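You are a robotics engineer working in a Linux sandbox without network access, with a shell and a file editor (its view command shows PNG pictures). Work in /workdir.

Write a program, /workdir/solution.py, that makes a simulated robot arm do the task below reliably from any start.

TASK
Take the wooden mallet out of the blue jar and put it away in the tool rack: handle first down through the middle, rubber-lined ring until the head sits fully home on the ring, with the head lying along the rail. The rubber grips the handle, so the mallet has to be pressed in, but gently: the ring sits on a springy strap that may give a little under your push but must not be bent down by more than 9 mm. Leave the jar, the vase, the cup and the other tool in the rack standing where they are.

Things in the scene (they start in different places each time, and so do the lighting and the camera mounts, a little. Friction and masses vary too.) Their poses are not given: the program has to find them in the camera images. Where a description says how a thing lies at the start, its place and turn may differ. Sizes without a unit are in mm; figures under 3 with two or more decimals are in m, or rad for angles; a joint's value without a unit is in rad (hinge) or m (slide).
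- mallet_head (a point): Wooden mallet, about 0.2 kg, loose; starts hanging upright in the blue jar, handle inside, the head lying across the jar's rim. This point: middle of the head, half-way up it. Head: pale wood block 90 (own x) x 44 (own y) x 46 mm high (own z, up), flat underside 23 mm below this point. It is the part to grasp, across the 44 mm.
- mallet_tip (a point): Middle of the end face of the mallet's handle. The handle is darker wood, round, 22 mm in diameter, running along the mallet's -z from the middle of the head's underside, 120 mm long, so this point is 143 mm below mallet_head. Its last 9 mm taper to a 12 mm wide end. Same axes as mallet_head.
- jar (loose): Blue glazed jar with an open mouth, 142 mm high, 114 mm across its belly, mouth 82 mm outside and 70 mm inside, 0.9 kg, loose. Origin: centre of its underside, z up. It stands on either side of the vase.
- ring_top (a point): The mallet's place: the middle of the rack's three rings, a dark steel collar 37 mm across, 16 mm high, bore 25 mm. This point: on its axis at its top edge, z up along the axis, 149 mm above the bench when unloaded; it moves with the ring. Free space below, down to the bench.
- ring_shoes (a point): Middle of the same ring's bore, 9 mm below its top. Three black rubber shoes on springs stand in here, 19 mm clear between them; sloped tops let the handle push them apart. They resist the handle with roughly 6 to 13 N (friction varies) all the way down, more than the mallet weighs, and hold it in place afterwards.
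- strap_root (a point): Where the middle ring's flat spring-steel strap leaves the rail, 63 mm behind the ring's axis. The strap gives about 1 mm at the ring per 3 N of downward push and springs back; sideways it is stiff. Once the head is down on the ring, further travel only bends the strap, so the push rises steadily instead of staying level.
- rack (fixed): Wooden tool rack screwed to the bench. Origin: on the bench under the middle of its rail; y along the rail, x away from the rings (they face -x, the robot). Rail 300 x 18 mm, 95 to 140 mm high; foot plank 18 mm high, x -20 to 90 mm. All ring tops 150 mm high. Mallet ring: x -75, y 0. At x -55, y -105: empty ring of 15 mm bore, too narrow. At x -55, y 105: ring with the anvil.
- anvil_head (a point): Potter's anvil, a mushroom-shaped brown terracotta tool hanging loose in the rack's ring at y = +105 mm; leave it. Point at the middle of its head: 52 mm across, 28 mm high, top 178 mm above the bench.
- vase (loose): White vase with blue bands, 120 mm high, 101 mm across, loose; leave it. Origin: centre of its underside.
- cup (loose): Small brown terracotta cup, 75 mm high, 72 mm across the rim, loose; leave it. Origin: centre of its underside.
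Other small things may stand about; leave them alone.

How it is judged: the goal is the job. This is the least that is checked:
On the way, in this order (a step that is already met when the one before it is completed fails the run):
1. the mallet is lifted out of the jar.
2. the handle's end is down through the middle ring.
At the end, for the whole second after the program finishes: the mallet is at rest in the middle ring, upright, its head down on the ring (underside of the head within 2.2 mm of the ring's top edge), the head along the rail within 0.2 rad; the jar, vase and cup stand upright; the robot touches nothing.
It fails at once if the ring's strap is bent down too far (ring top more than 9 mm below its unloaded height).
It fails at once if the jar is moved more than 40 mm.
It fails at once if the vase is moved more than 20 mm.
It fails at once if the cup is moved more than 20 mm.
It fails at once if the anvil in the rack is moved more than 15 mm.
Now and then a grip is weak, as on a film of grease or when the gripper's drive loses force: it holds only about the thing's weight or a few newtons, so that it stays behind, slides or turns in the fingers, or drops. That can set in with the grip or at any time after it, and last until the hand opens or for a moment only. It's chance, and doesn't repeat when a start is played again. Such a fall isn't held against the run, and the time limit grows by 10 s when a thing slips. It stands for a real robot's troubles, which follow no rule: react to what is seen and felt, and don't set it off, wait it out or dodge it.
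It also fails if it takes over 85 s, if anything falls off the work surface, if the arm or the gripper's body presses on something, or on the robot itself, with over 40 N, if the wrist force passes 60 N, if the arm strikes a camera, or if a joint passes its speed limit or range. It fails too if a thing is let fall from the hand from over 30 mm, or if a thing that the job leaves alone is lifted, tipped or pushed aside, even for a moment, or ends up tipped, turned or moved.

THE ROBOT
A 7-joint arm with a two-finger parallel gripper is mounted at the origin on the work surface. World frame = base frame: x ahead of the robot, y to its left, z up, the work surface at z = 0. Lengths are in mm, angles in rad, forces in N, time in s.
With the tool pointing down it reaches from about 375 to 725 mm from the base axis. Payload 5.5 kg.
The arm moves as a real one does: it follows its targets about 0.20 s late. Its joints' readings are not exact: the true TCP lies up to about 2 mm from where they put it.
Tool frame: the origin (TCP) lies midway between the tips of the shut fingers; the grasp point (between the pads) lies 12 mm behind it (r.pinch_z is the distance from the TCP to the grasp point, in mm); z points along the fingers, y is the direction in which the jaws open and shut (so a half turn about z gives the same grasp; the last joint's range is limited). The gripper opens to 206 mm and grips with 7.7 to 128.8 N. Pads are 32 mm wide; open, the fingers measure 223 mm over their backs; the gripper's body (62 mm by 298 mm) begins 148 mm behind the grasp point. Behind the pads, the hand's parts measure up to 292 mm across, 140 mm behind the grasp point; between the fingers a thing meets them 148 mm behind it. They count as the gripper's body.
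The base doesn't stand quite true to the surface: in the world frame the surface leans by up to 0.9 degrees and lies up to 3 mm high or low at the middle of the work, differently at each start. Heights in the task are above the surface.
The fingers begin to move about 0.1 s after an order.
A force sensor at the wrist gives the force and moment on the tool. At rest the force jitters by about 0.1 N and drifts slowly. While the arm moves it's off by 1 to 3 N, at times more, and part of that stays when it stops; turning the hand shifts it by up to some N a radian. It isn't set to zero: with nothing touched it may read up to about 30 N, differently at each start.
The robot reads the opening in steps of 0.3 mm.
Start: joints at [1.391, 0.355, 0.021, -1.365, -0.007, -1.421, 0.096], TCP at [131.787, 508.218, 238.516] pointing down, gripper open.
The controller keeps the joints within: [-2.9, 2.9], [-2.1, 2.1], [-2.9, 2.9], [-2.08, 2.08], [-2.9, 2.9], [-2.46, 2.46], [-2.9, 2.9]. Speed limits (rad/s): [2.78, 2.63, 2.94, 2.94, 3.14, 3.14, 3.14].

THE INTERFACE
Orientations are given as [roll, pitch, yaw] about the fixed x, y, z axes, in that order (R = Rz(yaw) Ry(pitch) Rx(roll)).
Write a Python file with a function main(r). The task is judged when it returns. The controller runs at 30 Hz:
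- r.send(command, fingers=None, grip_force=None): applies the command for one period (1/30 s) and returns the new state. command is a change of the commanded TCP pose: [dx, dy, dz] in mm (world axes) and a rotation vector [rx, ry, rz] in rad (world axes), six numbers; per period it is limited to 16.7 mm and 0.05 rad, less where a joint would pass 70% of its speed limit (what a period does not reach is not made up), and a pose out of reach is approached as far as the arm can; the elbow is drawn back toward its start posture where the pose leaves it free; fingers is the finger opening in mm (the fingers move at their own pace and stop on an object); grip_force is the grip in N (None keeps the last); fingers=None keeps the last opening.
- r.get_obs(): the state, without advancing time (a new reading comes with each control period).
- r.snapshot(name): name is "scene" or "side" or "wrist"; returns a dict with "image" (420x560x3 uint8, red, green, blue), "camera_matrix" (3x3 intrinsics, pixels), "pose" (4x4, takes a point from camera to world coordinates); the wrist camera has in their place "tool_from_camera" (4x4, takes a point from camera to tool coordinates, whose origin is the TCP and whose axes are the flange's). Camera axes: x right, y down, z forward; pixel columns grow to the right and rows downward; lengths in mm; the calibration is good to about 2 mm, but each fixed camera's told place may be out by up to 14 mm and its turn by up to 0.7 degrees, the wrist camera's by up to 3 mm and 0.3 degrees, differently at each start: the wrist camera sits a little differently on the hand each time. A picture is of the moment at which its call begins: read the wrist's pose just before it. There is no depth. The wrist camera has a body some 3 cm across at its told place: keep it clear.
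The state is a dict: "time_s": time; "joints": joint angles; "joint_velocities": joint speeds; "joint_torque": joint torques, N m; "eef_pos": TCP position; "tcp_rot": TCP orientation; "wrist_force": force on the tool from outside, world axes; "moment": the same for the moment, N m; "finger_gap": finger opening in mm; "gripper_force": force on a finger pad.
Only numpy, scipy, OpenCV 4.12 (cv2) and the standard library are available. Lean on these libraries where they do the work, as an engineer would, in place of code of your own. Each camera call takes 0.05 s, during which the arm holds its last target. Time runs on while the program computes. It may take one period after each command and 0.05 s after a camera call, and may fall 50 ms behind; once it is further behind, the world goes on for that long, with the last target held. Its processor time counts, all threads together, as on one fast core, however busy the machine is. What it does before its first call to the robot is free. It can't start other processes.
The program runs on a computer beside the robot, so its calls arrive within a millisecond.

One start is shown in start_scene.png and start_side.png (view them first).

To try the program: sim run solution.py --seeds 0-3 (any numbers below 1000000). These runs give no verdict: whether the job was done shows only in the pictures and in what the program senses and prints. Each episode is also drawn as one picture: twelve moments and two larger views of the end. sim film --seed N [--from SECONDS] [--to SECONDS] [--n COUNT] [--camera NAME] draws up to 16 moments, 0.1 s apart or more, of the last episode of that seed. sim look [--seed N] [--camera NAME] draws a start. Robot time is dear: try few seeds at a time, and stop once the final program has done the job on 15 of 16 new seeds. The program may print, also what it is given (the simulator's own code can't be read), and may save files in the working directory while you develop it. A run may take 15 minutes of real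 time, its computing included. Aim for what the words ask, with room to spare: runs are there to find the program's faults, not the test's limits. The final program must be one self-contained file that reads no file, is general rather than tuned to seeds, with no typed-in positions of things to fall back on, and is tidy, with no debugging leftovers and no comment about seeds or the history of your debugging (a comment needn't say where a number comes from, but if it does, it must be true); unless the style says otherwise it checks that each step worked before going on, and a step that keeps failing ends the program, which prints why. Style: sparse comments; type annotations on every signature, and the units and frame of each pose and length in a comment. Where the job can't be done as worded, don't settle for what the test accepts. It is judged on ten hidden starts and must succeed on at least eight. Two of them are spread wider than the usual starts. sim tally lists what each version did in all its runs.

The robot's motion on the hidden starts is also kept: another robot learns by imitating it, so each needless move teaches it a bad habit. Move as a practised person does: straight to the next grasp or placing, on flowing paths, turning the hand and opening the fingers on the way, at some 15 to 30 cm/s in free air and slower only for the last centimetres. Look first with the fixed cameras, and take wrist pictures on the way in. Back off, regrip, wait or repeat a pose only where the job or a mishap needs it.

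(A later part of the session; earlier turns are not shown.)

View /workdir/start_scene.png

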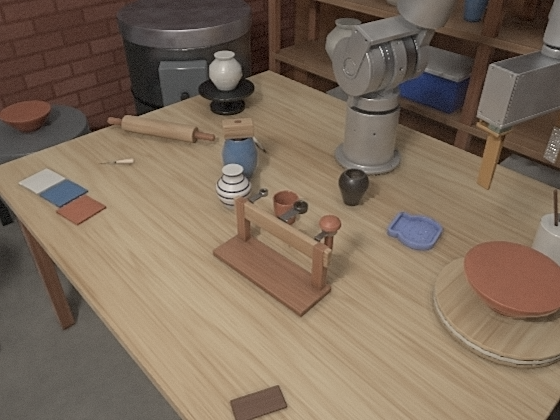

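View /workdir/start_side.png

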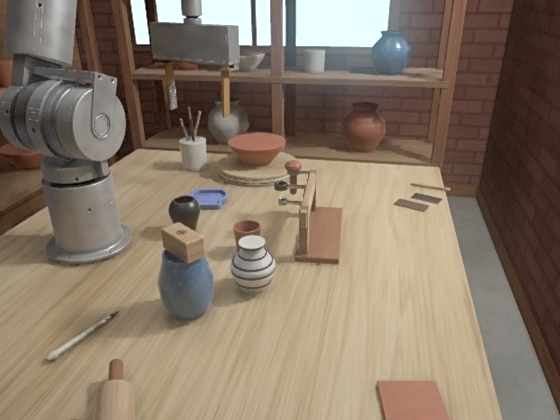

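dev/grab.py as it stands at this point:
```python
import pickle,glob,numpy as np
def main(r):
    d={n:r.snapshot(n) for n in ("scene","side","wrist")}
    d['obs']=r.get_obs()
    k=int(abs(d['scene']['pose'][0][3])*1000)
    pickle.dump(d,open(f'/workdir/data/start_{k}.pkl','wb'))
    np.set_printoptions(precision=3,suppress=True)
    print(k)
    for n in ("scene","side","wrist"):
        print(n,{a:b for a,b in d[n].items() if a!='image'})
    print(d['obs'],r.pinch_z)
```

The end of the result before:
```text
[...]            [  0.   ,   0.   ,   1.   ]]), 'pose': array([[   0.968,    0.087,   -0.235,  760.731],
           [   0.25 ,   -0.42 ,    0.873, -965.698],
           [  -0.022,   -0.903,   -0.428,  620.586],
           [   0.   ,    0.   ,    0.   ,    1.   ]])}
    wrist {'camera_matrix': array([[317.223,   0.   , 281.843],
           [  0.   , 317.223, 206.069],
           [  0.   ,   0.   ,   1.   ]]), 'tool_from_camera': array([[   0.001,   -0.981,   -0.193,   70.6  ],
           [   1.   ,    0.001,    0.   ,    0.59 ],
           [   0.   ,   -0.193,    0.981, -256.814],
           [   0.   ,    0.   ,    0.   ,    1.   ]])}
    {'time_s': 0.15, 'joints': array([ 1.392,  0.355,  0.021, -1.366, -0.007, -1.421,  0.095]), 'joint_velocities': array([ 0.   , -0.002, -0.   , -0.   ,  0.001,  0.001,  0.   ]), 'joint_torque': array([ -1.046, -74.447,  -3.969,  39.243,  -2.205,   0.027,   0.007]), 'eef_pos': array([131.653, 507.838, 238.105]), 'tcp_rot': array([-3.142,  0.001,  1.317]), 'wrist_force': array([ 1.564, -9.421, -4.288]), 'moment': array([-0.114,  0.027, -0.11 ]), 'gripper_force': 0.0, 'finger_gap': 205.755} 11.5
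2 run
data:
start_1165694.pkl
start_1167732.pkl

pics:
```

```bash
cd /workdir; sim run dev/grab.py --seeds 2-11 | grep -A3 ^seed | grep -v -e peaks -e printed -e '--' | paste - -; sim look --seed 2; ls pics
cat > dev/mont.py <<'E'
import pickle,glob,cv2,numpy as np,os
fs=sorted(glob.glob('data/start_*.pkl'),key=os.path.getmtime)
for n in ('scene','side','wrist'):
    ims=[pickle.load(open(f,'rb'))[n]['image'][...,::-1] for f in fs][:12]
    cv2.imwrite(f'data/m_{n}.png',np.vstack([np.hstack(ims[i:i+3]) for i in range(0,12,3)]))
E
python3 dev/mont.py
```

View /workdir/data/m_scene.png

View /workdir/data/m_side.png

```text
seed 2: ran (1.45 s)	    1135200
seed 3: ran (1.45 s)	    1144317
seed 4: ran (1.45 s)	    1187208
seed 5: ran (1.45 s)	    1183732
seed 6: ran (1.45 s)	    1180705
seed 7: ran (1.45 s)	    1134605
seed 8: ran (1.45 s)	    1175937
seed 9: ran (1.45 s)	    1142463
seed 10: ran (1.45 s)	    1186725
seed 11: ran (1.45 s)	    1142899
picture: /workdir/pics/look_1.png
look_1.png
```

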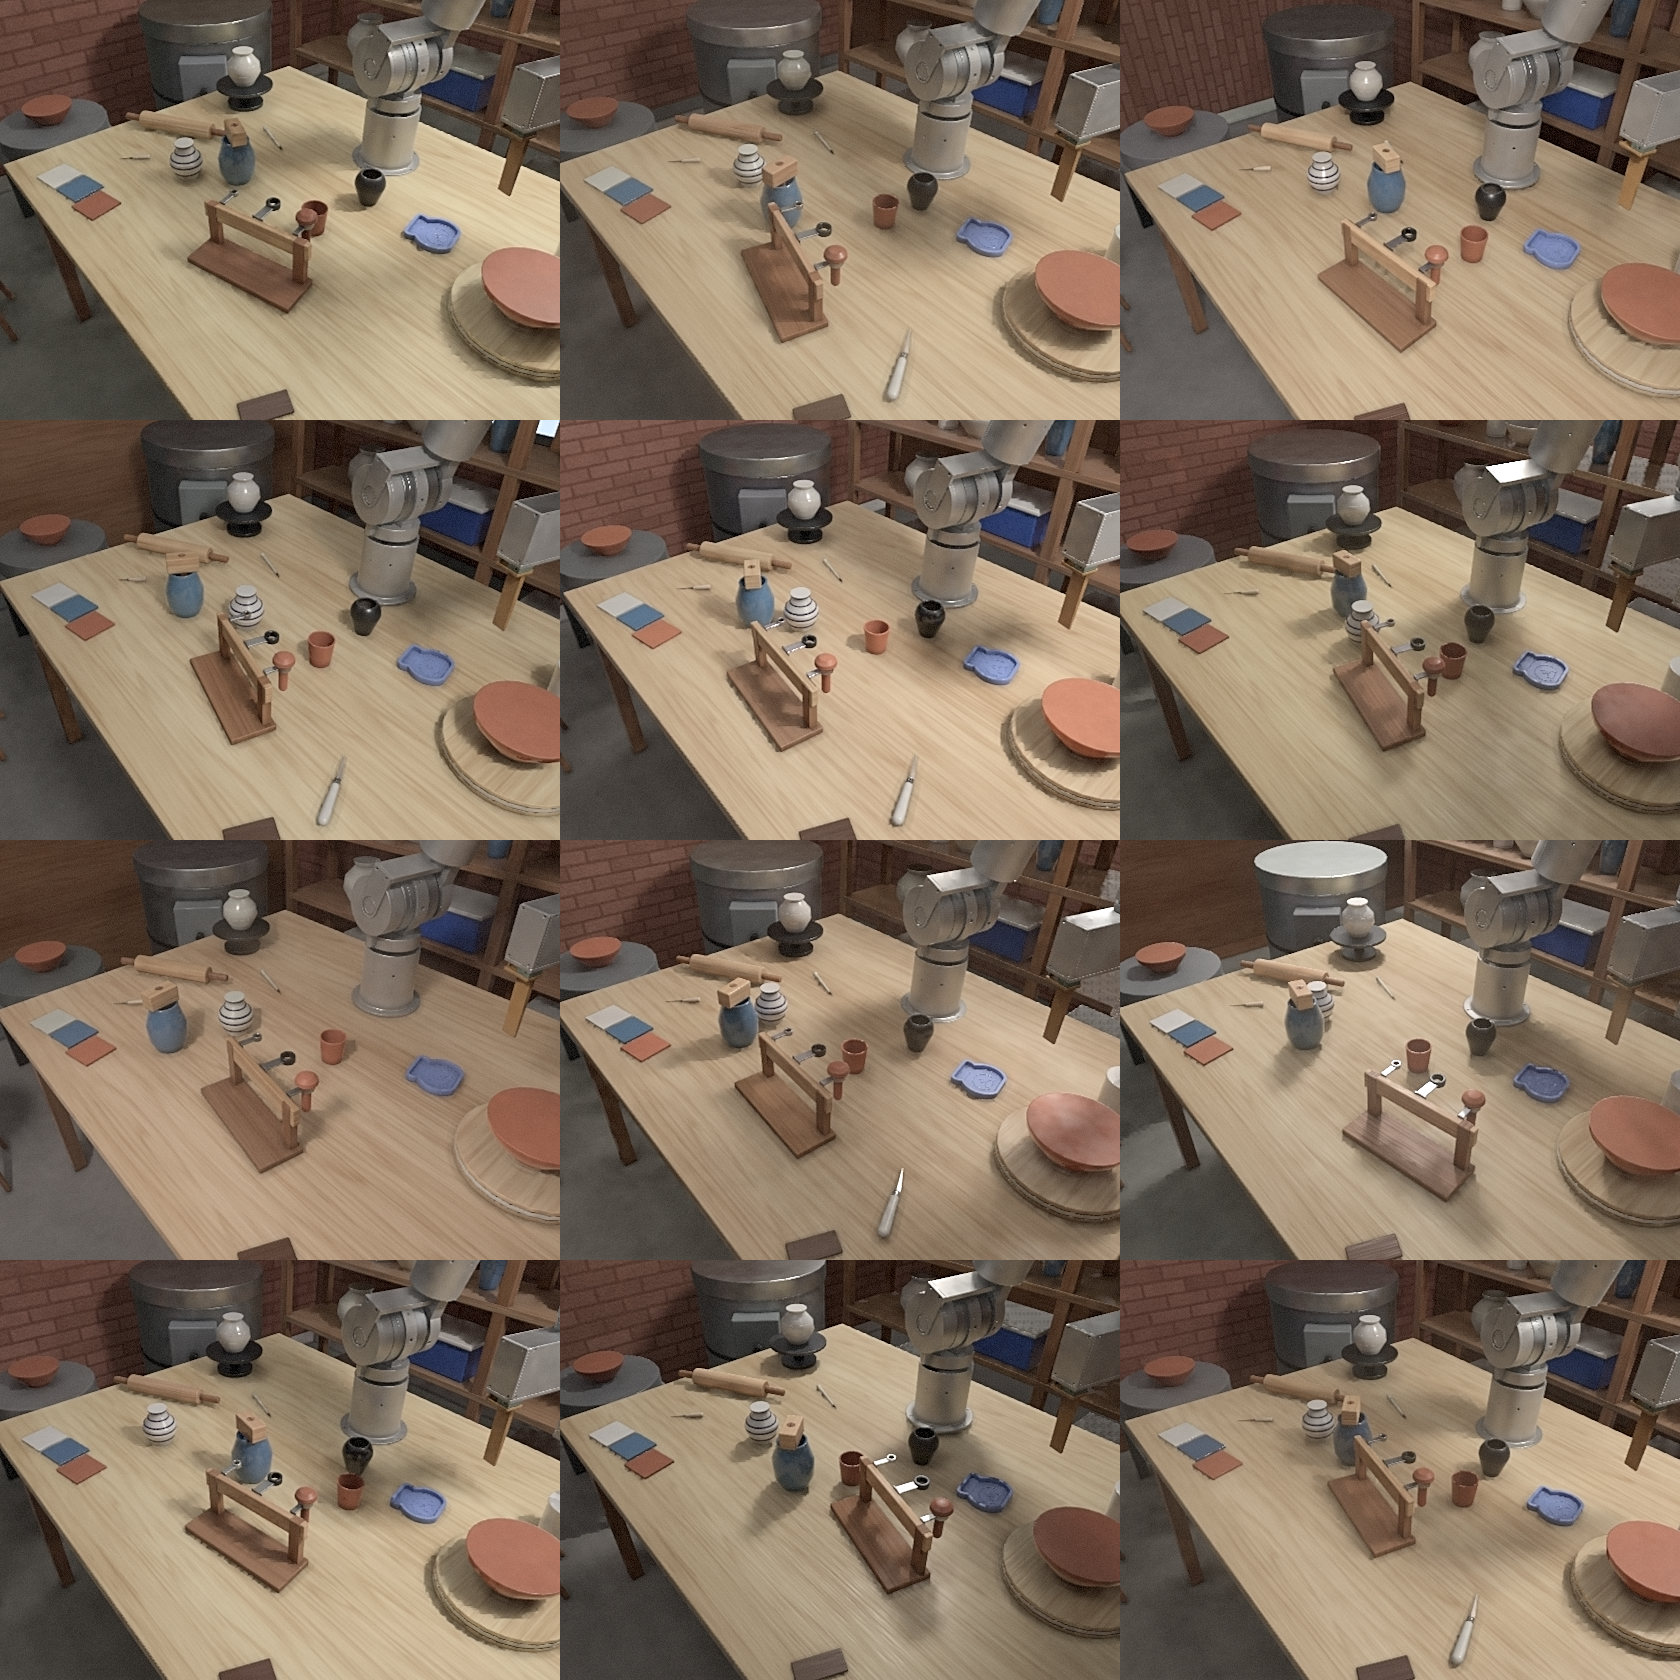

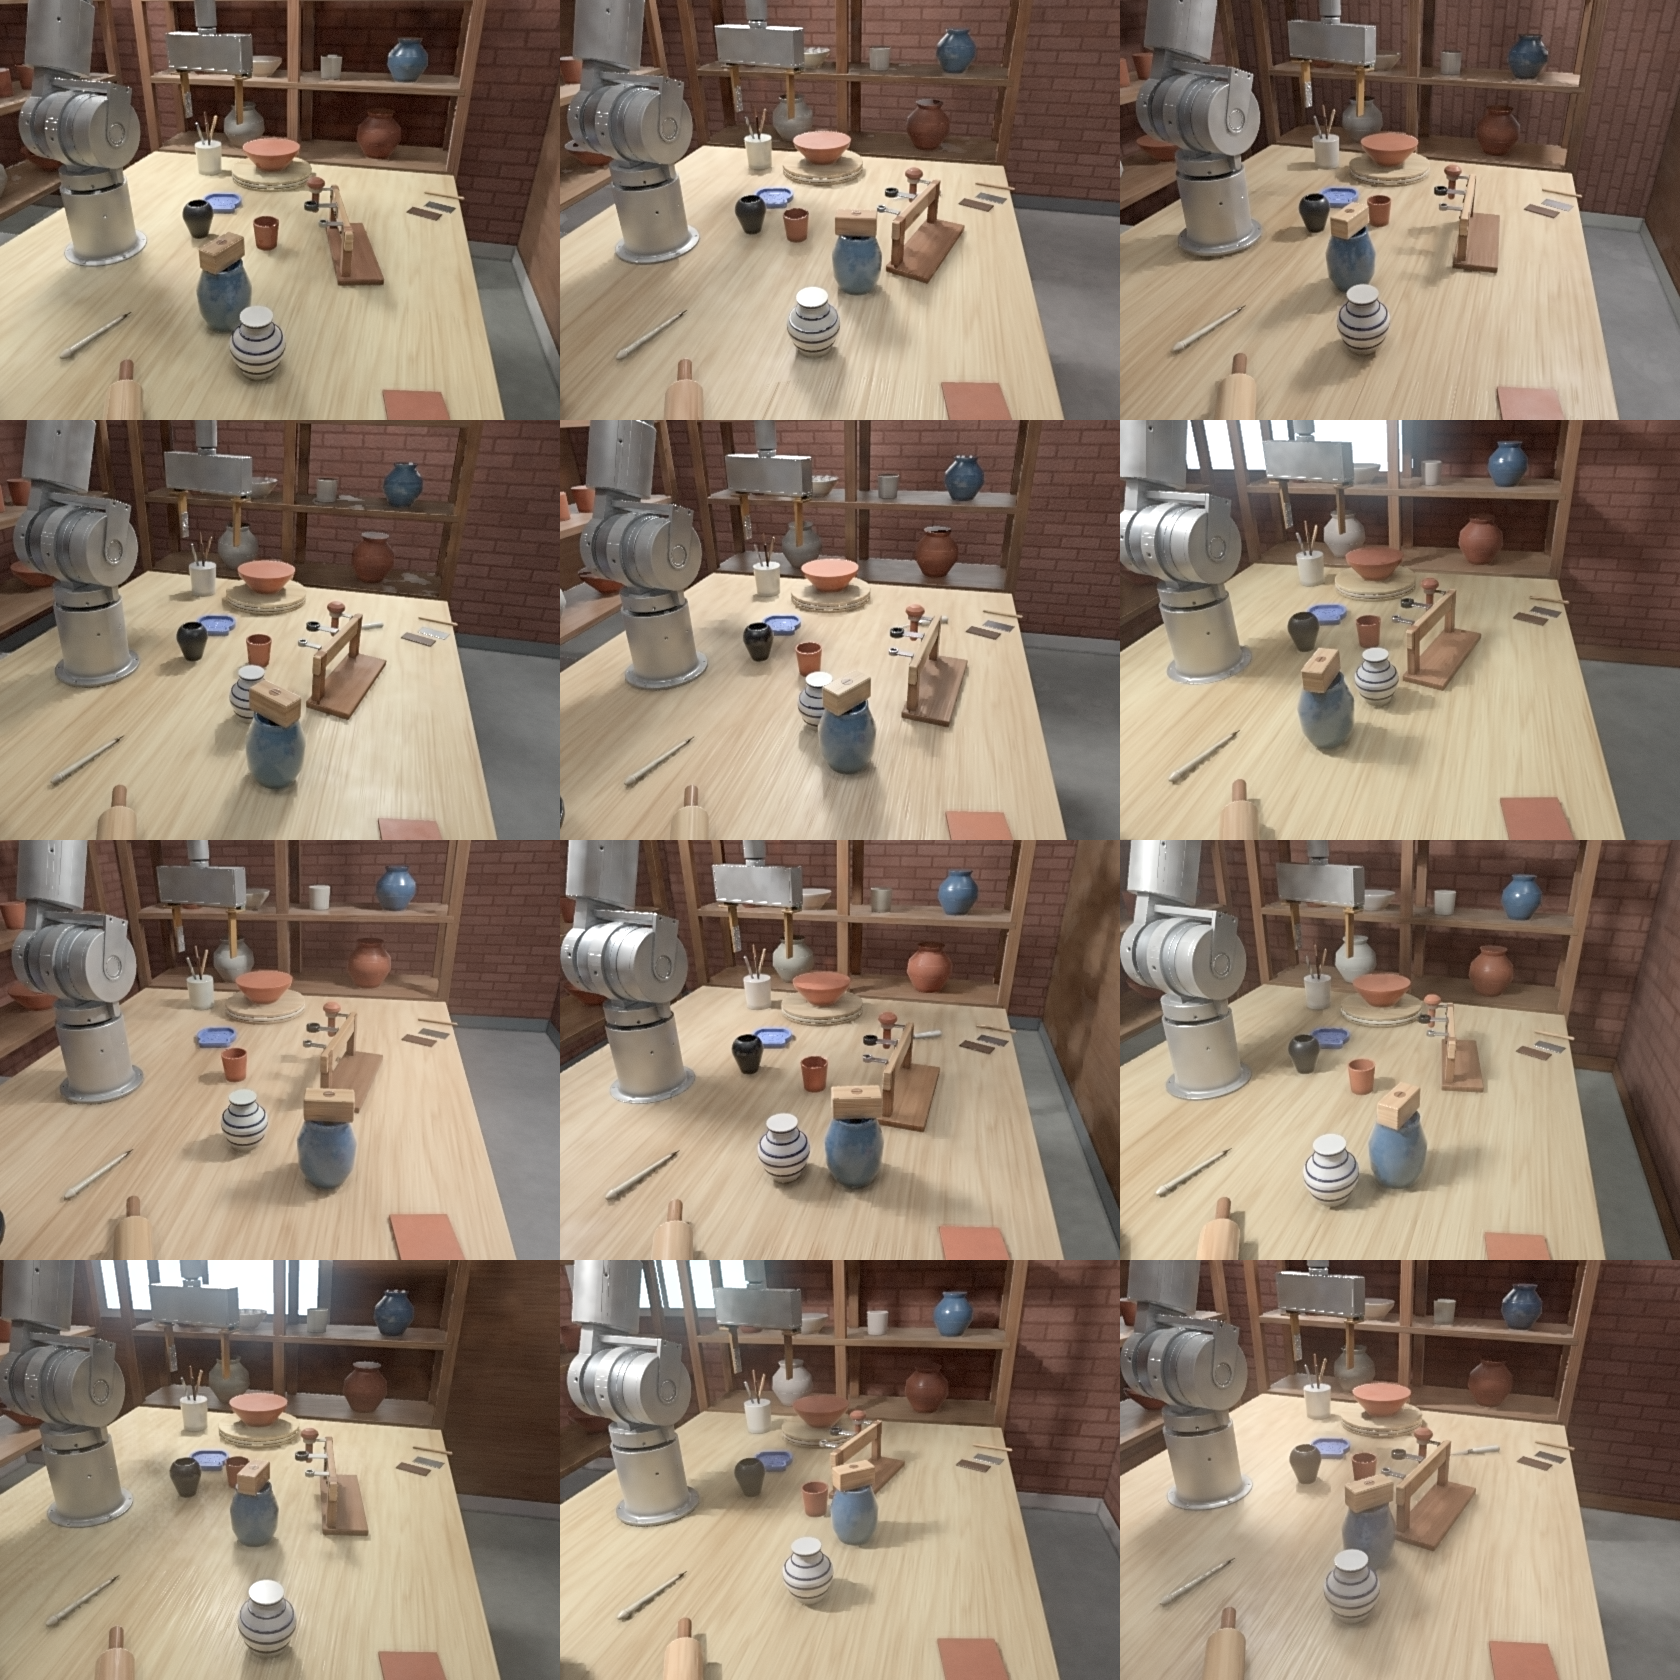

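```bash
cd /workdir; cat > dev/fly.py <<'E'
import pickle,numpy as np
from scipy.spatial.transform import Rotation as Rot
def main(r):
    d={n:r.snapshot(n) for n in ("scene","side")}
    o=r.get_obs(); p=o['eef_pos'].copy(); az0=np.arctan2(p[1],p[0]); R0=np.hypot(*p[:2]); z0=p[2]
    k=int(abs(d['scene']['pose'][0][3])*1000)
    d['w']=[];d['log']=[]
    N=120
    for i in range(1,N+16):
        u=min(i/N,1); s=u*u*(3-2*u)
        az=az0+(-0.5-az0)*s
        q=np.array([R0*np.cos(az),R0*np.sin(az),z0+20*s])
        o=r.send([*(q-p),0,0,0],fingers=90); p=q
        d['log'].append((q,o))
        if i in (50,60,70,80,90,100,110,135):
            o=r.get_obs(); d['w'].append((o,r.snapshot('wrist')))
    pickle.dump(d,open(f'/workdir/data/fly_{k}.pkl','wb'))
    print(k,o,p)
E
sim run dev/fly.py --seeds 0,8,10,11 || sim run dev/fly.py --seeds 8-11
python3 - <<'E'
import pickle,glob,cv2,numpy as np,os
fs=sorted(glob.glob('data/fly_*.pkl'),key=os.path.getmtime)
cv2.imwrite('data/m.png',np.vstack([np.hstack([pickle.load(open(f,'rb'))['w'][i][1]['image'][...,::-1] for i in (2,3,7)]) for f in fs]))
E
```

View /workdir/data/m.png

```text
seed 0: ran (6.3 s)
  peaks (forces smoothed over 0.04 s; joint_speed as a share of its limit): {'wrist_N': 1.67, 'joint_speed': 0.22}
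  printed:
    1167732 {'time_s': 4.95, 'joints': array([-0.33472418,  0.38394157, -0.11332349, -1.28132644,  0.04294049,
           -1.47897686, -1.76338469]), 'joint_velocities': array([-0.03592692, -0.02041916,  0.05140032, -0.02095817, -0.02479627,
            0.00045651,  0.02434151]), 'joint_torque': array([-19.01463182, -94.73109153,   8.43412738,  20.15981995,
            -7.25861151,  -3.74617513,   0.49974073]), 'eef_pos': array([ 460.93480524, -250.50203564,  258.50073673]), 'tcp_rot': array([-3.14133366e+00, -4.45604368e-04,  1.31957038e+00]), 'wrist_force': array([  5.16859932,  10.27770952, -16.80631501]), 'moment': array([ 0.25276506, -0.29795832, -0.1137344 ]), 'gripper_force': 0.0, 'finger_gap': 89.958} [ 460.4041178  -251.51991589  258.10221471]
seed 8: ran (6.3 s)
  peaks (forces smoothed over 0.04 s; joint_speed as a share of its limit): {'wrist_N': 1.66, 'joint_speed': 0.22}
  printed:
    1175937 {'time_s': 4.95, 'joints': array([-0.33471051,  0.38359968, -0.11332123, -1.28113296,  0.04294956,
           -1.47895322, -1.76337343]), 'joint_velocities': array([-0.03846934, -0.0153436 ,  0.05383098, -0.02671977, -0.02343594,
            0.00047553,  0.02395521]), 'joint_torque': array([-18.29320515, -95.79752233,   8.68968603,  20.45961156,
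            -7.19257526,  -3.77213538,   0.49313596]), 'eef_pos': array([ 461.0644703 , -250.54296026,  258.74729624]), 'tcp_rot': array([ 3.14129607e+00, -3.86025402e-04,  1.31958247e+00]), 'wrist_force': array([-0.30437722,  0.96681111,  8.21879047]), 'moment': array([-0.08358959,  0.14362481, -0.01900026]), 'gripper_force': 0.0, 'finger_gap': 89.958} [ 460.39860797 -251.51690586  258.10170409]
seed 10: ran (6.3 s)
  peaks (forces smoothed over 0.04 s; joint_speed as a share of its limit): {'wrist_N': 1.66, 'joint_speed': 0.22}
  printed:
    1186725 {'time_s': 4.95, 'joints': array([-0.33471523,  0.38361354, -0.11330579, -1.2811087 ,  0.04294654,
           -1.47896225, -1.76337366]), 'joint_velocities': array([-0.03736902, -0.01606281,  0.05421383, -0.02421752, -0.02343323,
           -0.00088314,  0.02417438]), 'joint_torque': array([-18.73074265, -95.21487132,   8.63289921,  20.52174992,
            -7.22170154,  -3.71307142,   0.49264281]), 'eef_pos': array([ 461.07421766, -250.54259635,  258.74805797]), 'tcp_rot': array([ 3.14129503e+00, -3.87174641e-04,  1.31959362e+00]), 'wrist_force': array([ 3.42309352, 17.45401866,  9.80170051]), 'moment': array([-0.65306611, -0.11209399,  0.44480114]), 'gripper_force': 0.0, 'finger_gap': 89.958} [ 460.40021704 -251.51778489  258.10154068]
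seed 11: ran (6.3 s)
  peaks (forces smoothed over 0.04 s; joint_speed as a share of its limit): {'wrist_N': 1.66, 'joint_speed': 0.22}
  printed:
    1142899 {'time_s': 4.95, 'joints': array([-0.33470102,  0.38388908, -0.11334789, -1.28112614,  0.04294707,
           -1.47896132, -1.7633815 ]), 'joint_velocities': array([-0.03634064, -0.02262457,  0.0512734 , -0.02247303, -0.0242432 ,
           -0.00125541,  0.0240735 ]), 'joint_torque': array([-18.16216595, -95.57715783,   8.57580662,  20.22624422,
            -7.18717565,  -3.79799603,   0.4750971 ]), 'eef_pos': array([ 461.03701162, -250.54360404,  258.6019396 ]), 'tcp_rot': array([ 3.14158701e+00, -3.98051072e-04,  1.31957572e+00]), 'wrist_force': array([-7.61417175,  4.7722861 , -6.17332252]), 'moment': array([-0.10392397, -0.01624093,  0.08344366]), 'gripper_force': 0.0, 'finger_gap': 89.958} [ 460.3990233  -251.51713275  258.10348755]
seed 0 drawn, picture: /workdir/pics/film_16_0.png
seed 8 drawn, picture: /workdir/pics/film_16_8.png
seed 10 drawn, picture: /workdir/pics/film_16_10.png
seed 11 drawn, picture: /workdir/pics/film_16_11.png
4 run
```

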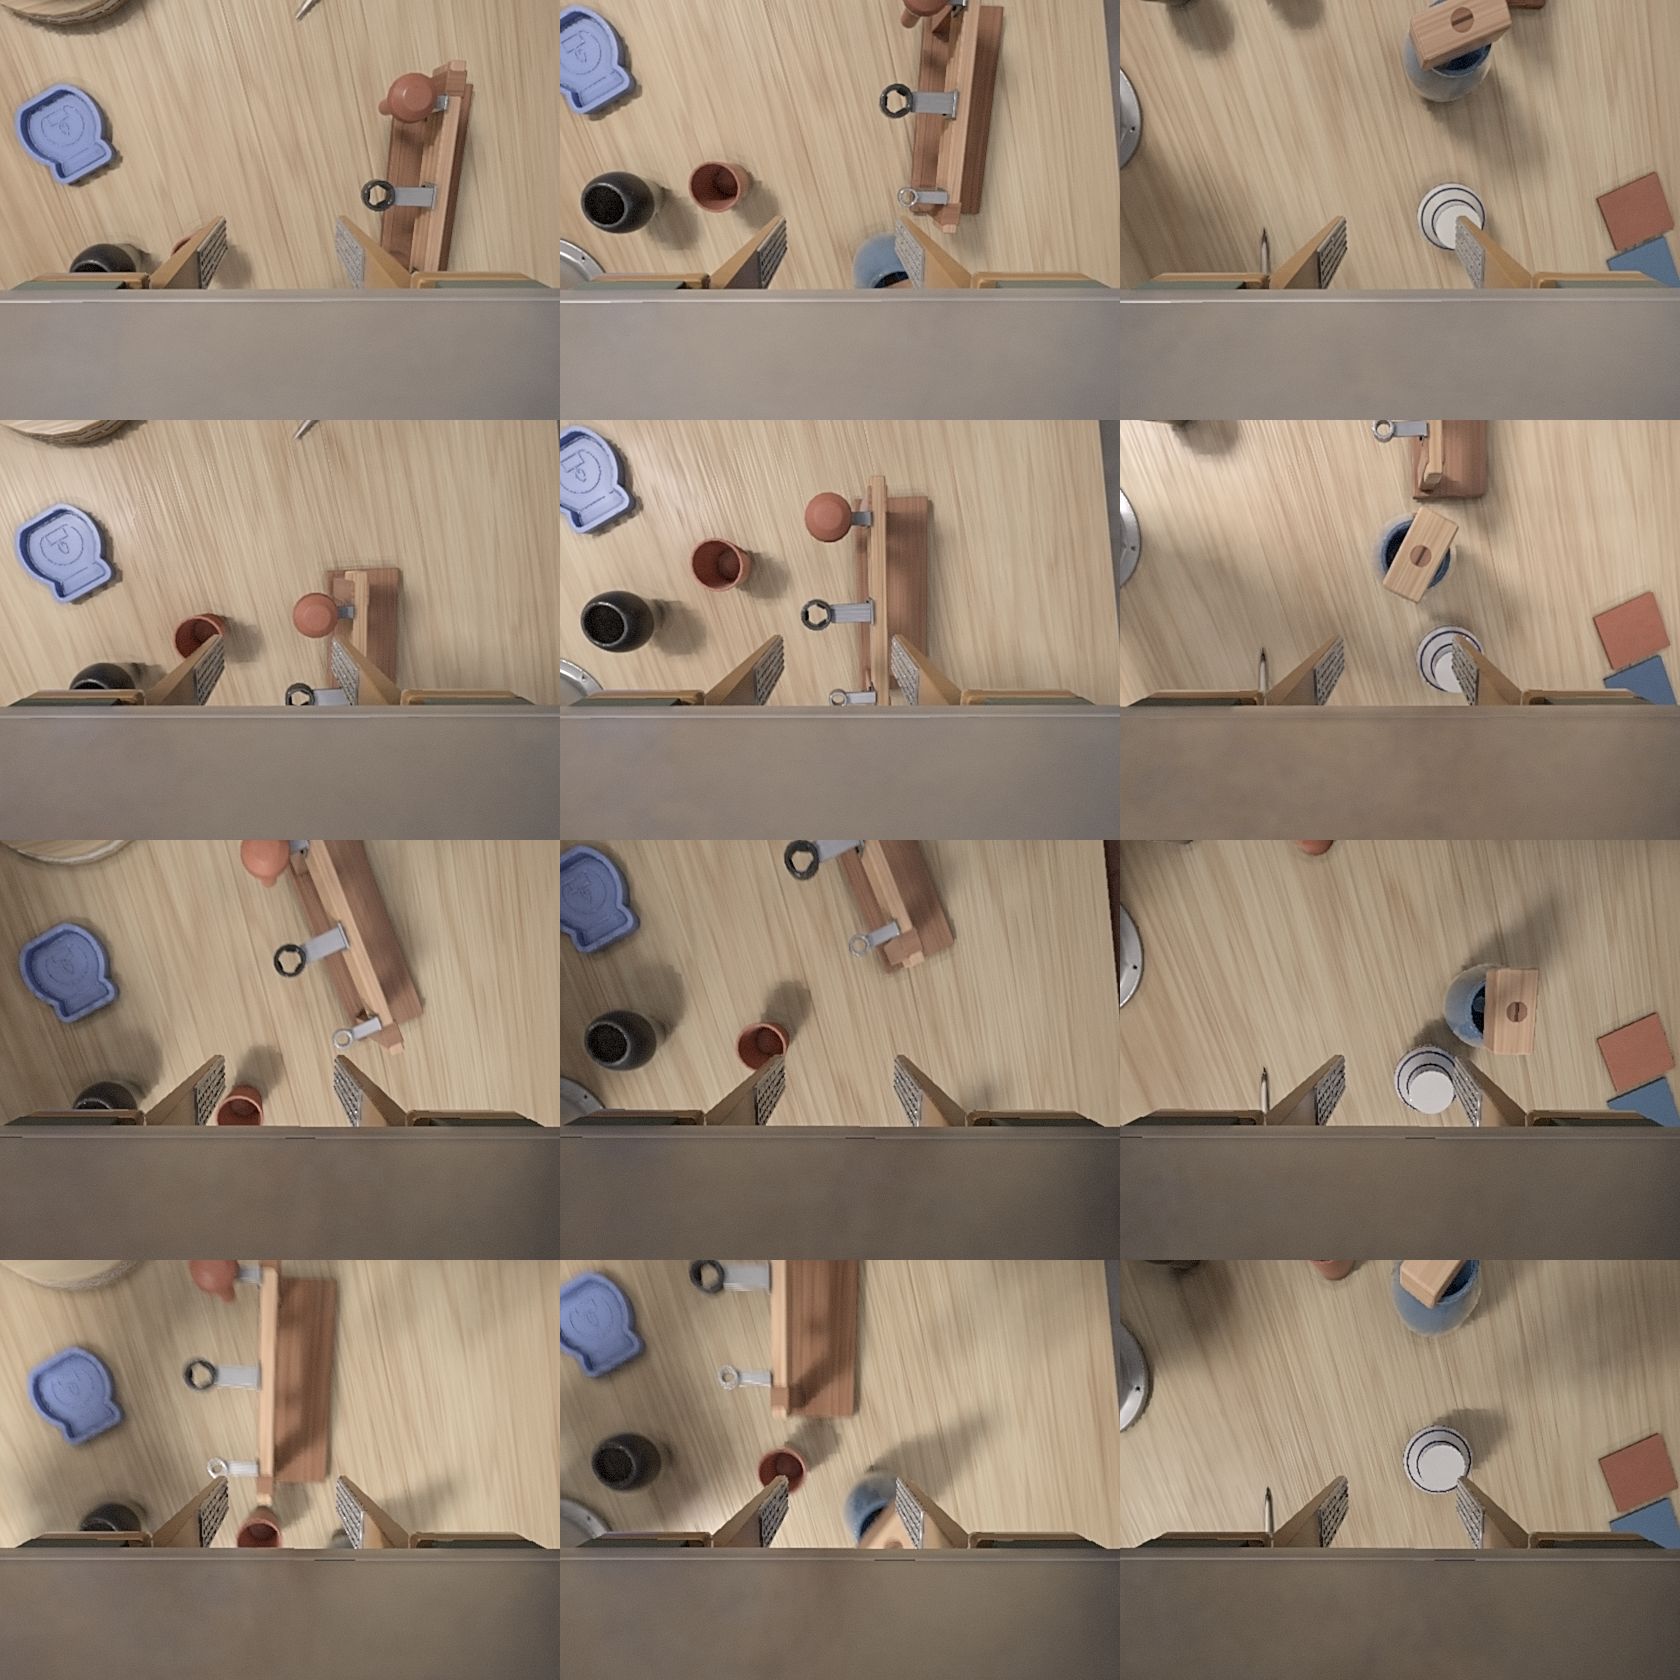

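```bash
cd /workdir; python3 - <<'E'
import pickle,glob,cv2,numpy as np,os
fs=sorted(glob.glob('data/fly_*.pkl'),key=os.path.getmtime);print(fs)
D=[pickle.load(open(f,'rb')) for f in fs]
def c(im,x,y,s=140): return cv2.resize(im[y:y+s,x:x+s,::-1],(560,560),interpolation=cv2.INTER_CUBIC)
S=lambda k:pickle.load(open(f'data/start_{k}.pkl','rb'))
a=[c(D[1]['w'][3][1]['image'],230,120),c(D[2]['w'][2][1]['image'],300,90),c(D[2]['w'][7][1]['image'],300,100),
c(S(1175937)['scene']['image'],215,205,160),c(S(1144317)['side']['image'],230,170,170),c(S(1167732)['scene']['image'],170,110,210)]
cv2.imwrite('data/m.png',np.vstack([np.hstack(a[:3]),np.hstack(a[3:])]))
np.set_printoptions(precision=2,suppress=True,linewidth=200)
for q,o in D[0]['log'][40:75]+D[0]['log'][110:]: print(round(o['time_s'],3),q,o['eef_pos'],o['wrist_force'],o['joint_velocities'][:1])
E
```

View /workdir/data/m.png

```text
['data/fly_1167732.pkl', 'data/fly_1186725.pkl', 'data/fly_1175937.pkl', 'data/fly_1142899.pkl']
1.467 [355.72 385.62 243.51] [312.34 423.69 244.31] [  5.25  10.41 -17.22] [-0.51]
1.5 [363.57 378.22 243.74] [320.3  417.7  244.52] [  5.61  11.87 -16.82] [-0.52]
1.533 [371.35 370.59 243.97] [328.28 411.47 244.73] [  4.16  11.6  -17.46] [-0.53]
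1.567 [379.05 362.71 244.2 ] [336.25 404.98 244.94] [  4.21  10.7  -16.64] [-0.54]
1.6 [386.65 354.59 244.43] [344.2  398.24 245.16] [  5.19  11.83 -16.04] [-0.54]
1.633 [394.14 346.24 244.67] [352.11 391.25 245.38] [  5.44  10.71 -15.19] [-0.55]
1.667 [401.52 337.66 244.9 ] [359.99 384.02 245.6 ] [  6.17   9.48 -16.39] [-0.56]
1.7 [408.76 328.86 245.14] [367.8  376.54 245.82] [  5.22  10.8  -16.89] [-0.56]
1.733 [415.86 319.84 245.38] [375.54 368.82 246.05] [  6.47  11.73 -16.72] [-0.57]
1.767 [422.8  310.61 245.63] [383.19 360.85 246.28] [  4.68  12.91 -17.68] [-0.58]
1.85 [429.57 301.17 245.87] [401.66 340.17 246.87] [  7.43   8.62 -17.47] [-0.55]
1.883 [436.17 291.53 246.11] [408.17 332.32 247.09] [  7.08   8.72 -17.1 ] [-0.5]
1.917 [442.58 281.71 246.36] [413.99 325.02 247.3 ] [  7.15   9.45 -16.04] [-0.47]
1.95 [448.79 271.7  246.61] [419.36 318.03 247.47] [  7.09  10.06 -17.41] [-0.46]
1.983 [454.79 261.53 246.86] [424.56 310.99 247.63] [  4.81  10.23 -16.53] [-0.48]
2.017 [460.58 251.19 247.1 ] [429.85 303.63 247.8 ] [  4.95  10.8  -16.63] [-0.5]
2.05 [466.15 240.7  247.35] [435.31 295.74 247.99] [  6.56  11.66 -16.4 ] [-0.53]
2.083 [471.49 230.07 247.6 ] [440.96 287.26 248.2 ] [  4.5   11.13 -16.86] [-0.56]
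2.117 [476.59 219.31 247.85] [446.74 278.21 248.43] [  4.14  10.67 -15.35] [-0.58]
2.15 [481.45 208.43 248.1 ] [452.56 268.66 248.68] [  4.18  11.9  -17.41] [-0.6]
2.233 [486.06 197.44 248.35] [466.58 243.51 249.32] [  6.25   9.52 -16.13] [-0.58]
2.267 [490.41 186.36 248.6 ] [471.42 233.99 249.56] [  6.17   9.65 -15.65] [-0.53]
2.3 [494.51 175.19 248.85] [475.66 225.2  249.77] [  5.88  10.63 -15.49] [-0.5]
2.333 [498.35 163.96 249.1 ] [479.49 216.85 249.95] [  5.88  11.89 -16.32] [-0.49]
2.367 [501.93 152.66 249.35] [483.12 208.56 250.11] [  4.41  10.89 -17.2 ] [-0.5]
2.4 [505.24 141.32 249.6 ] [486.72 199.97 250.28] [  5.1   10.78 -17.88] [-0.52]
2.433 [508.28 129.94 249.84] [490.36 190.86 250.47] [  5.74  11.62 -18.28] [-0.55]
2.467 [511.06 118.54 250.09] [494.02 181.19 250.68] [  5.04  11.69 -16.63] [-0.57]
2.5 [513.57 107.14 250.34] [497.66 170.97 250.91] [  4.46  10.88 -17.4 ] [-0.59]
2.533 [515.82  95.74 250.58] [501.21 160.31 251.16] [  2.27  10.36 -16.39] [-0.61]
2.617 [517.8   84.36 250.82] [509.2  132.74 251.8 ] [  5.77   8.1  -17.12] [-0.58]
2.65 [519.52  73.02 251.06] [511.75 122.49 252.04] [  6.42   8.31 -16.37] [-0.53]
2.683 [520.99  61.71 251.3 ] [513.89 113.11 252.25] [  5.5    9.31 -17.73] [-0.49]
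2.717 [522.2   50.46 251.54] [515.71 104.28 252.42] [  6.14  11.78 -18.28] [-0.49]
2.75 [523.15  39.28 251.77] [517.37  95.6  252.58] [  6.32  12.   -18.39] [-0.5]
4.15 [ 467.53 -238.    257.78] [ 474.8  -224.37  258.8 ] [  5.11   7.92 -17.18] [-0.26]
4.183 [ 466.1  -240.79  257.85] [ 472.79 -228.08  258.79] [  5.11   7.69 -16.66] [-0.22]
4.217 [ 464.81 -243.27  257.91] [ 471.08 -231.21  258.78] [  4.79   8.14 -15.98] [-0.2]
4.25 [ 463.68 -245.43  257.96] [ 469.71 -233.77  258.72] [  4.71   8.47 -16.11] [-0.18]
4.283 [ 462.7  -247.27  258.  ] [ 468.64 -235.87  258.63] [  4.81   9.52 -16.58] [-0.17]
4.317 [ 461.89 -248.79  258.04] [ 467.77 -237.66  258.5 ] [  5.02   9.79 -16.74] [-0.16]
4.35 [ 461.24 -249.98  258.07] [ 467.05 -239.25  258.35] [  5.08   9.4  -17.29] [-0.16]
4.383 [ 460.78 -250.83  258.09] [ 466.4  -240.72  258.2 ] [  4.16  10.47 -16.85] [-0.15]
4.417 [ 460.5  -251.35  258.1 ] [ 465.79 -242.15  258.05] [  4.53  10.6  -16.81] [-0.14]
4.45 [ 460.4  -251.52  258.1 ] [ 465.1  -243.74  257.96] [  5.53  10.52 -17.36] [-0.13]
4.483 [ 460.4  -251.52  258.1 ] [ 464.39 -245.4   257.89] [  4.94  10.19 -17.19] [-0.12]
4.517 [ 460.4  -251.52  258.1 ] [ 463.76 -246.93  257.85] [  5.     9.68 -17.11] [-0.11]
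4.55 [ 460.4  -251.52  258.1 ] [ 463.27 -248.2   257.79] [  5.35  10.2  -17.19] [-0.09]
4.583 [ 460.4  -251.52  258.1 ] [ 462.94 -249.18  257.73] [  5.04   9.54 -16.89] [-0.08]
4.617 [ 460.4  -251.52  258.1 ] [ 462.78 -249.88  257.71] [  4.87   9.48 -17.07] [-0.06]
4.65 [ 460.4  -251.52  258.1 ] [ 462.75 -250.38  257.81] [  5.33   9.73 -17.01] [-0.06]
4.683 [ 460.4  -251.52  258.1 ] [ 462.72 -250.66  257.95] [  4.93   9.37 -16.52] [-0.05]
4.717 [ 460.4  -251.52  258.1 ] [ 462.62 -250.79  258.1 ] [  5.13   9.84 -16.68] [-0.04]
4.75 [ 460.4  -251.52  258.1 ] [ 462.44 -250.79  258.22] [  5.07   9.68 -16.49] [-0.04]
4.783 [ 460.4  -251.52  258.1 ] [ 462.19 -250.73  258.31] [  5.01   9.89 -16.82] [-0.04]
4.817 [ 460.4  -251.52  258.1 ] [ 461.9  -250.64  258.37] [  5.12  10.06 -16.94] [-0.04]
4.85 [ 460.4  -251.52  258.1 ] [ 461.61 -250.56  258.41] [  5.15   9.84 -16.92] [-0.04]
4.883 [ 460.4  -251.52  258.1 ] [ 461.34 -250.51  258.44] [  5.13   9.95 -16.6 ] [-0.04]
4.917 [ 460.4  -251.52  258.1 ] [ 461.11 -250.49  258.47] [  5.2   10.23 -16.61] [-0.04]
4.95 [ 460.4  -251.52  258.1 ] [ 460.93 -250.5   258.5 ] [  5.17  10.28 -16.81] [-0.04]
```

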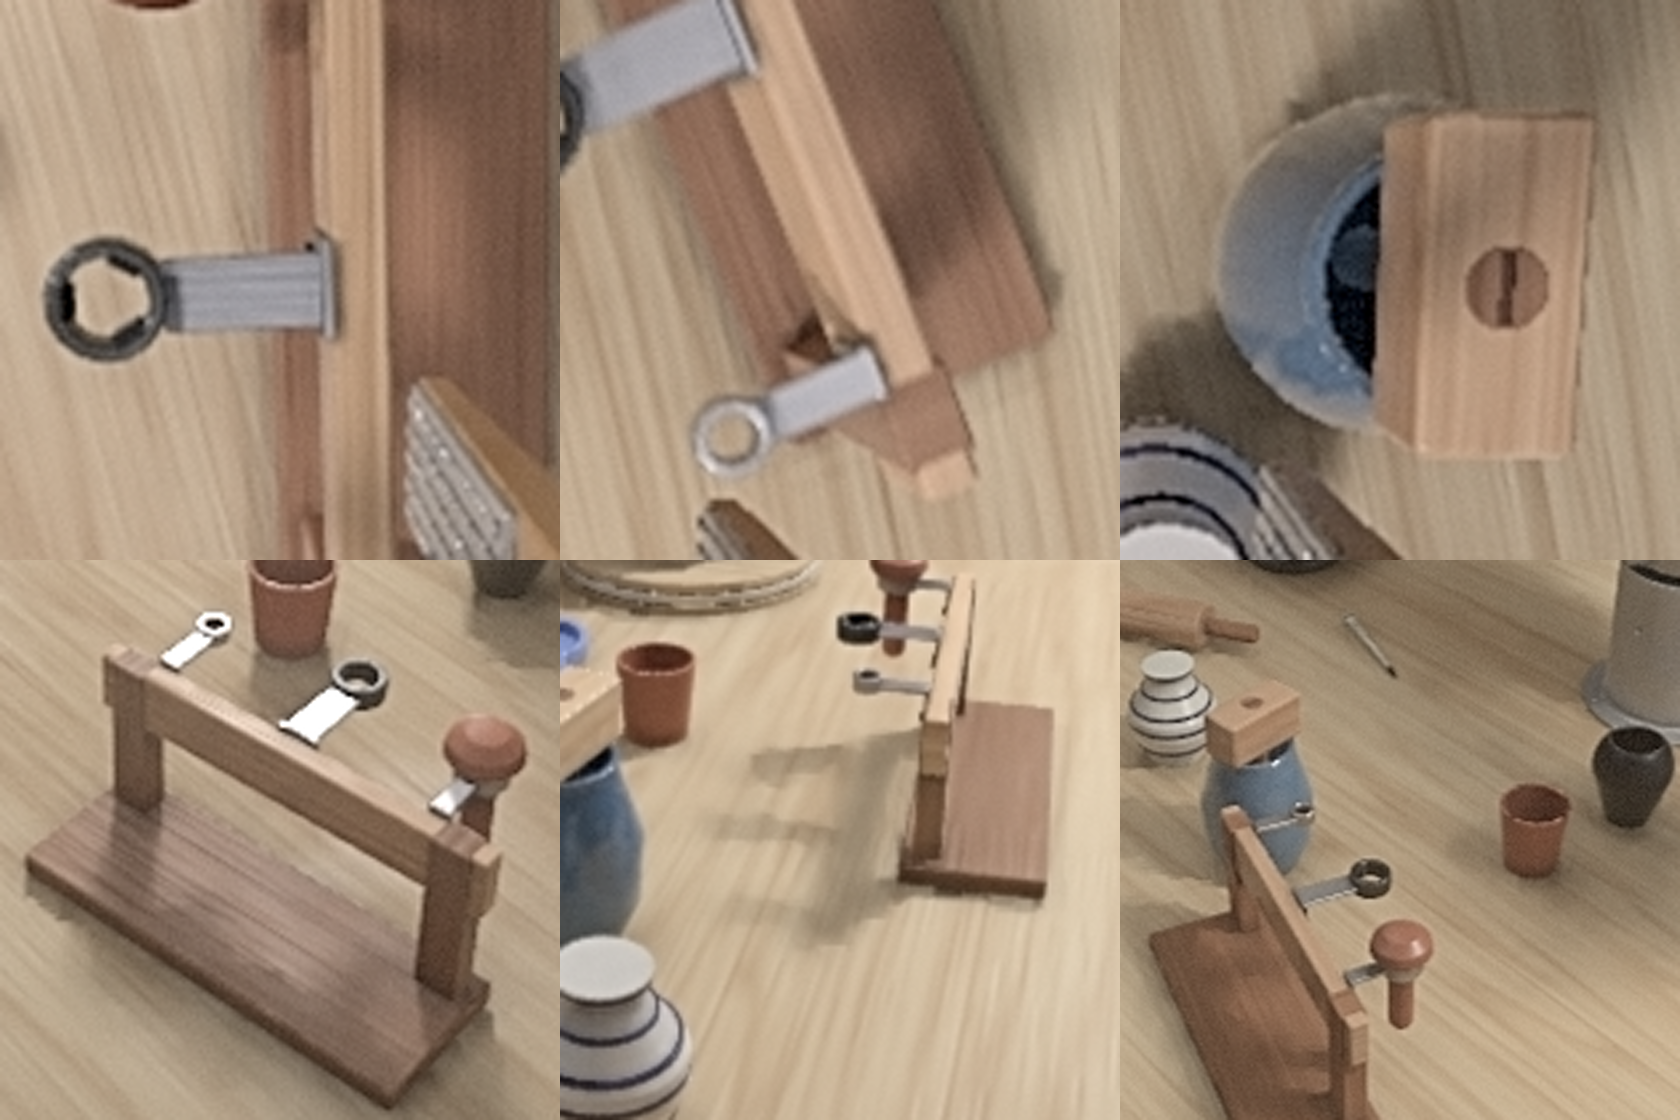

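```bash
cd /workdir; python3 - <<'E'
import pickle,glob,cv2,numpy as np,os
fs=sorted(glob.glob('data/fly_*.pkl'),key=os.path.getmtime)
rows=[]
for f in fs:
    d=pickle.load(open(f,'rb')); s=d['w'][0][1]
    im=np.median([w[1]['image'] for w in d['w']],0).astype(np.uint8)
    Z=6;x0,y0=142,205
    c=cv2.resize(im[y0:y0+70,x0:x0+280,::-1],None,fx=Z,fy=Z,interpolation=cv2.INTER_CUBIC)
    T=np.linalg.inv(s['tool_from_camera']);K=s['camera_matrix']
    for y in (-45,45):
      for x in (-16,0,16):
        for z in (0,-23):
            p=K@(T@[x,y,z,1])[:3];p=p[:2]/p[2]
            cv2.circle(c,tuple(int(v) for v in (p-[x0,y0]+.5)*Z),2,(0,0,255),-1)
    rows.append(c); print(s['tool_from_camera'][:3,3])
cv2.imwrite('data/m.png',np.vstack(rows))
E
```

View /workdir/data/m.png

```text
[  70.60021689    0.59037097 -256.811513  ]
[  70.59985682    0.59048631 -256.8139954 ]
[  70.59595236    0.59378893 -256.81802152]
[  70.59794802    0.59177427 -256.81981757]
```

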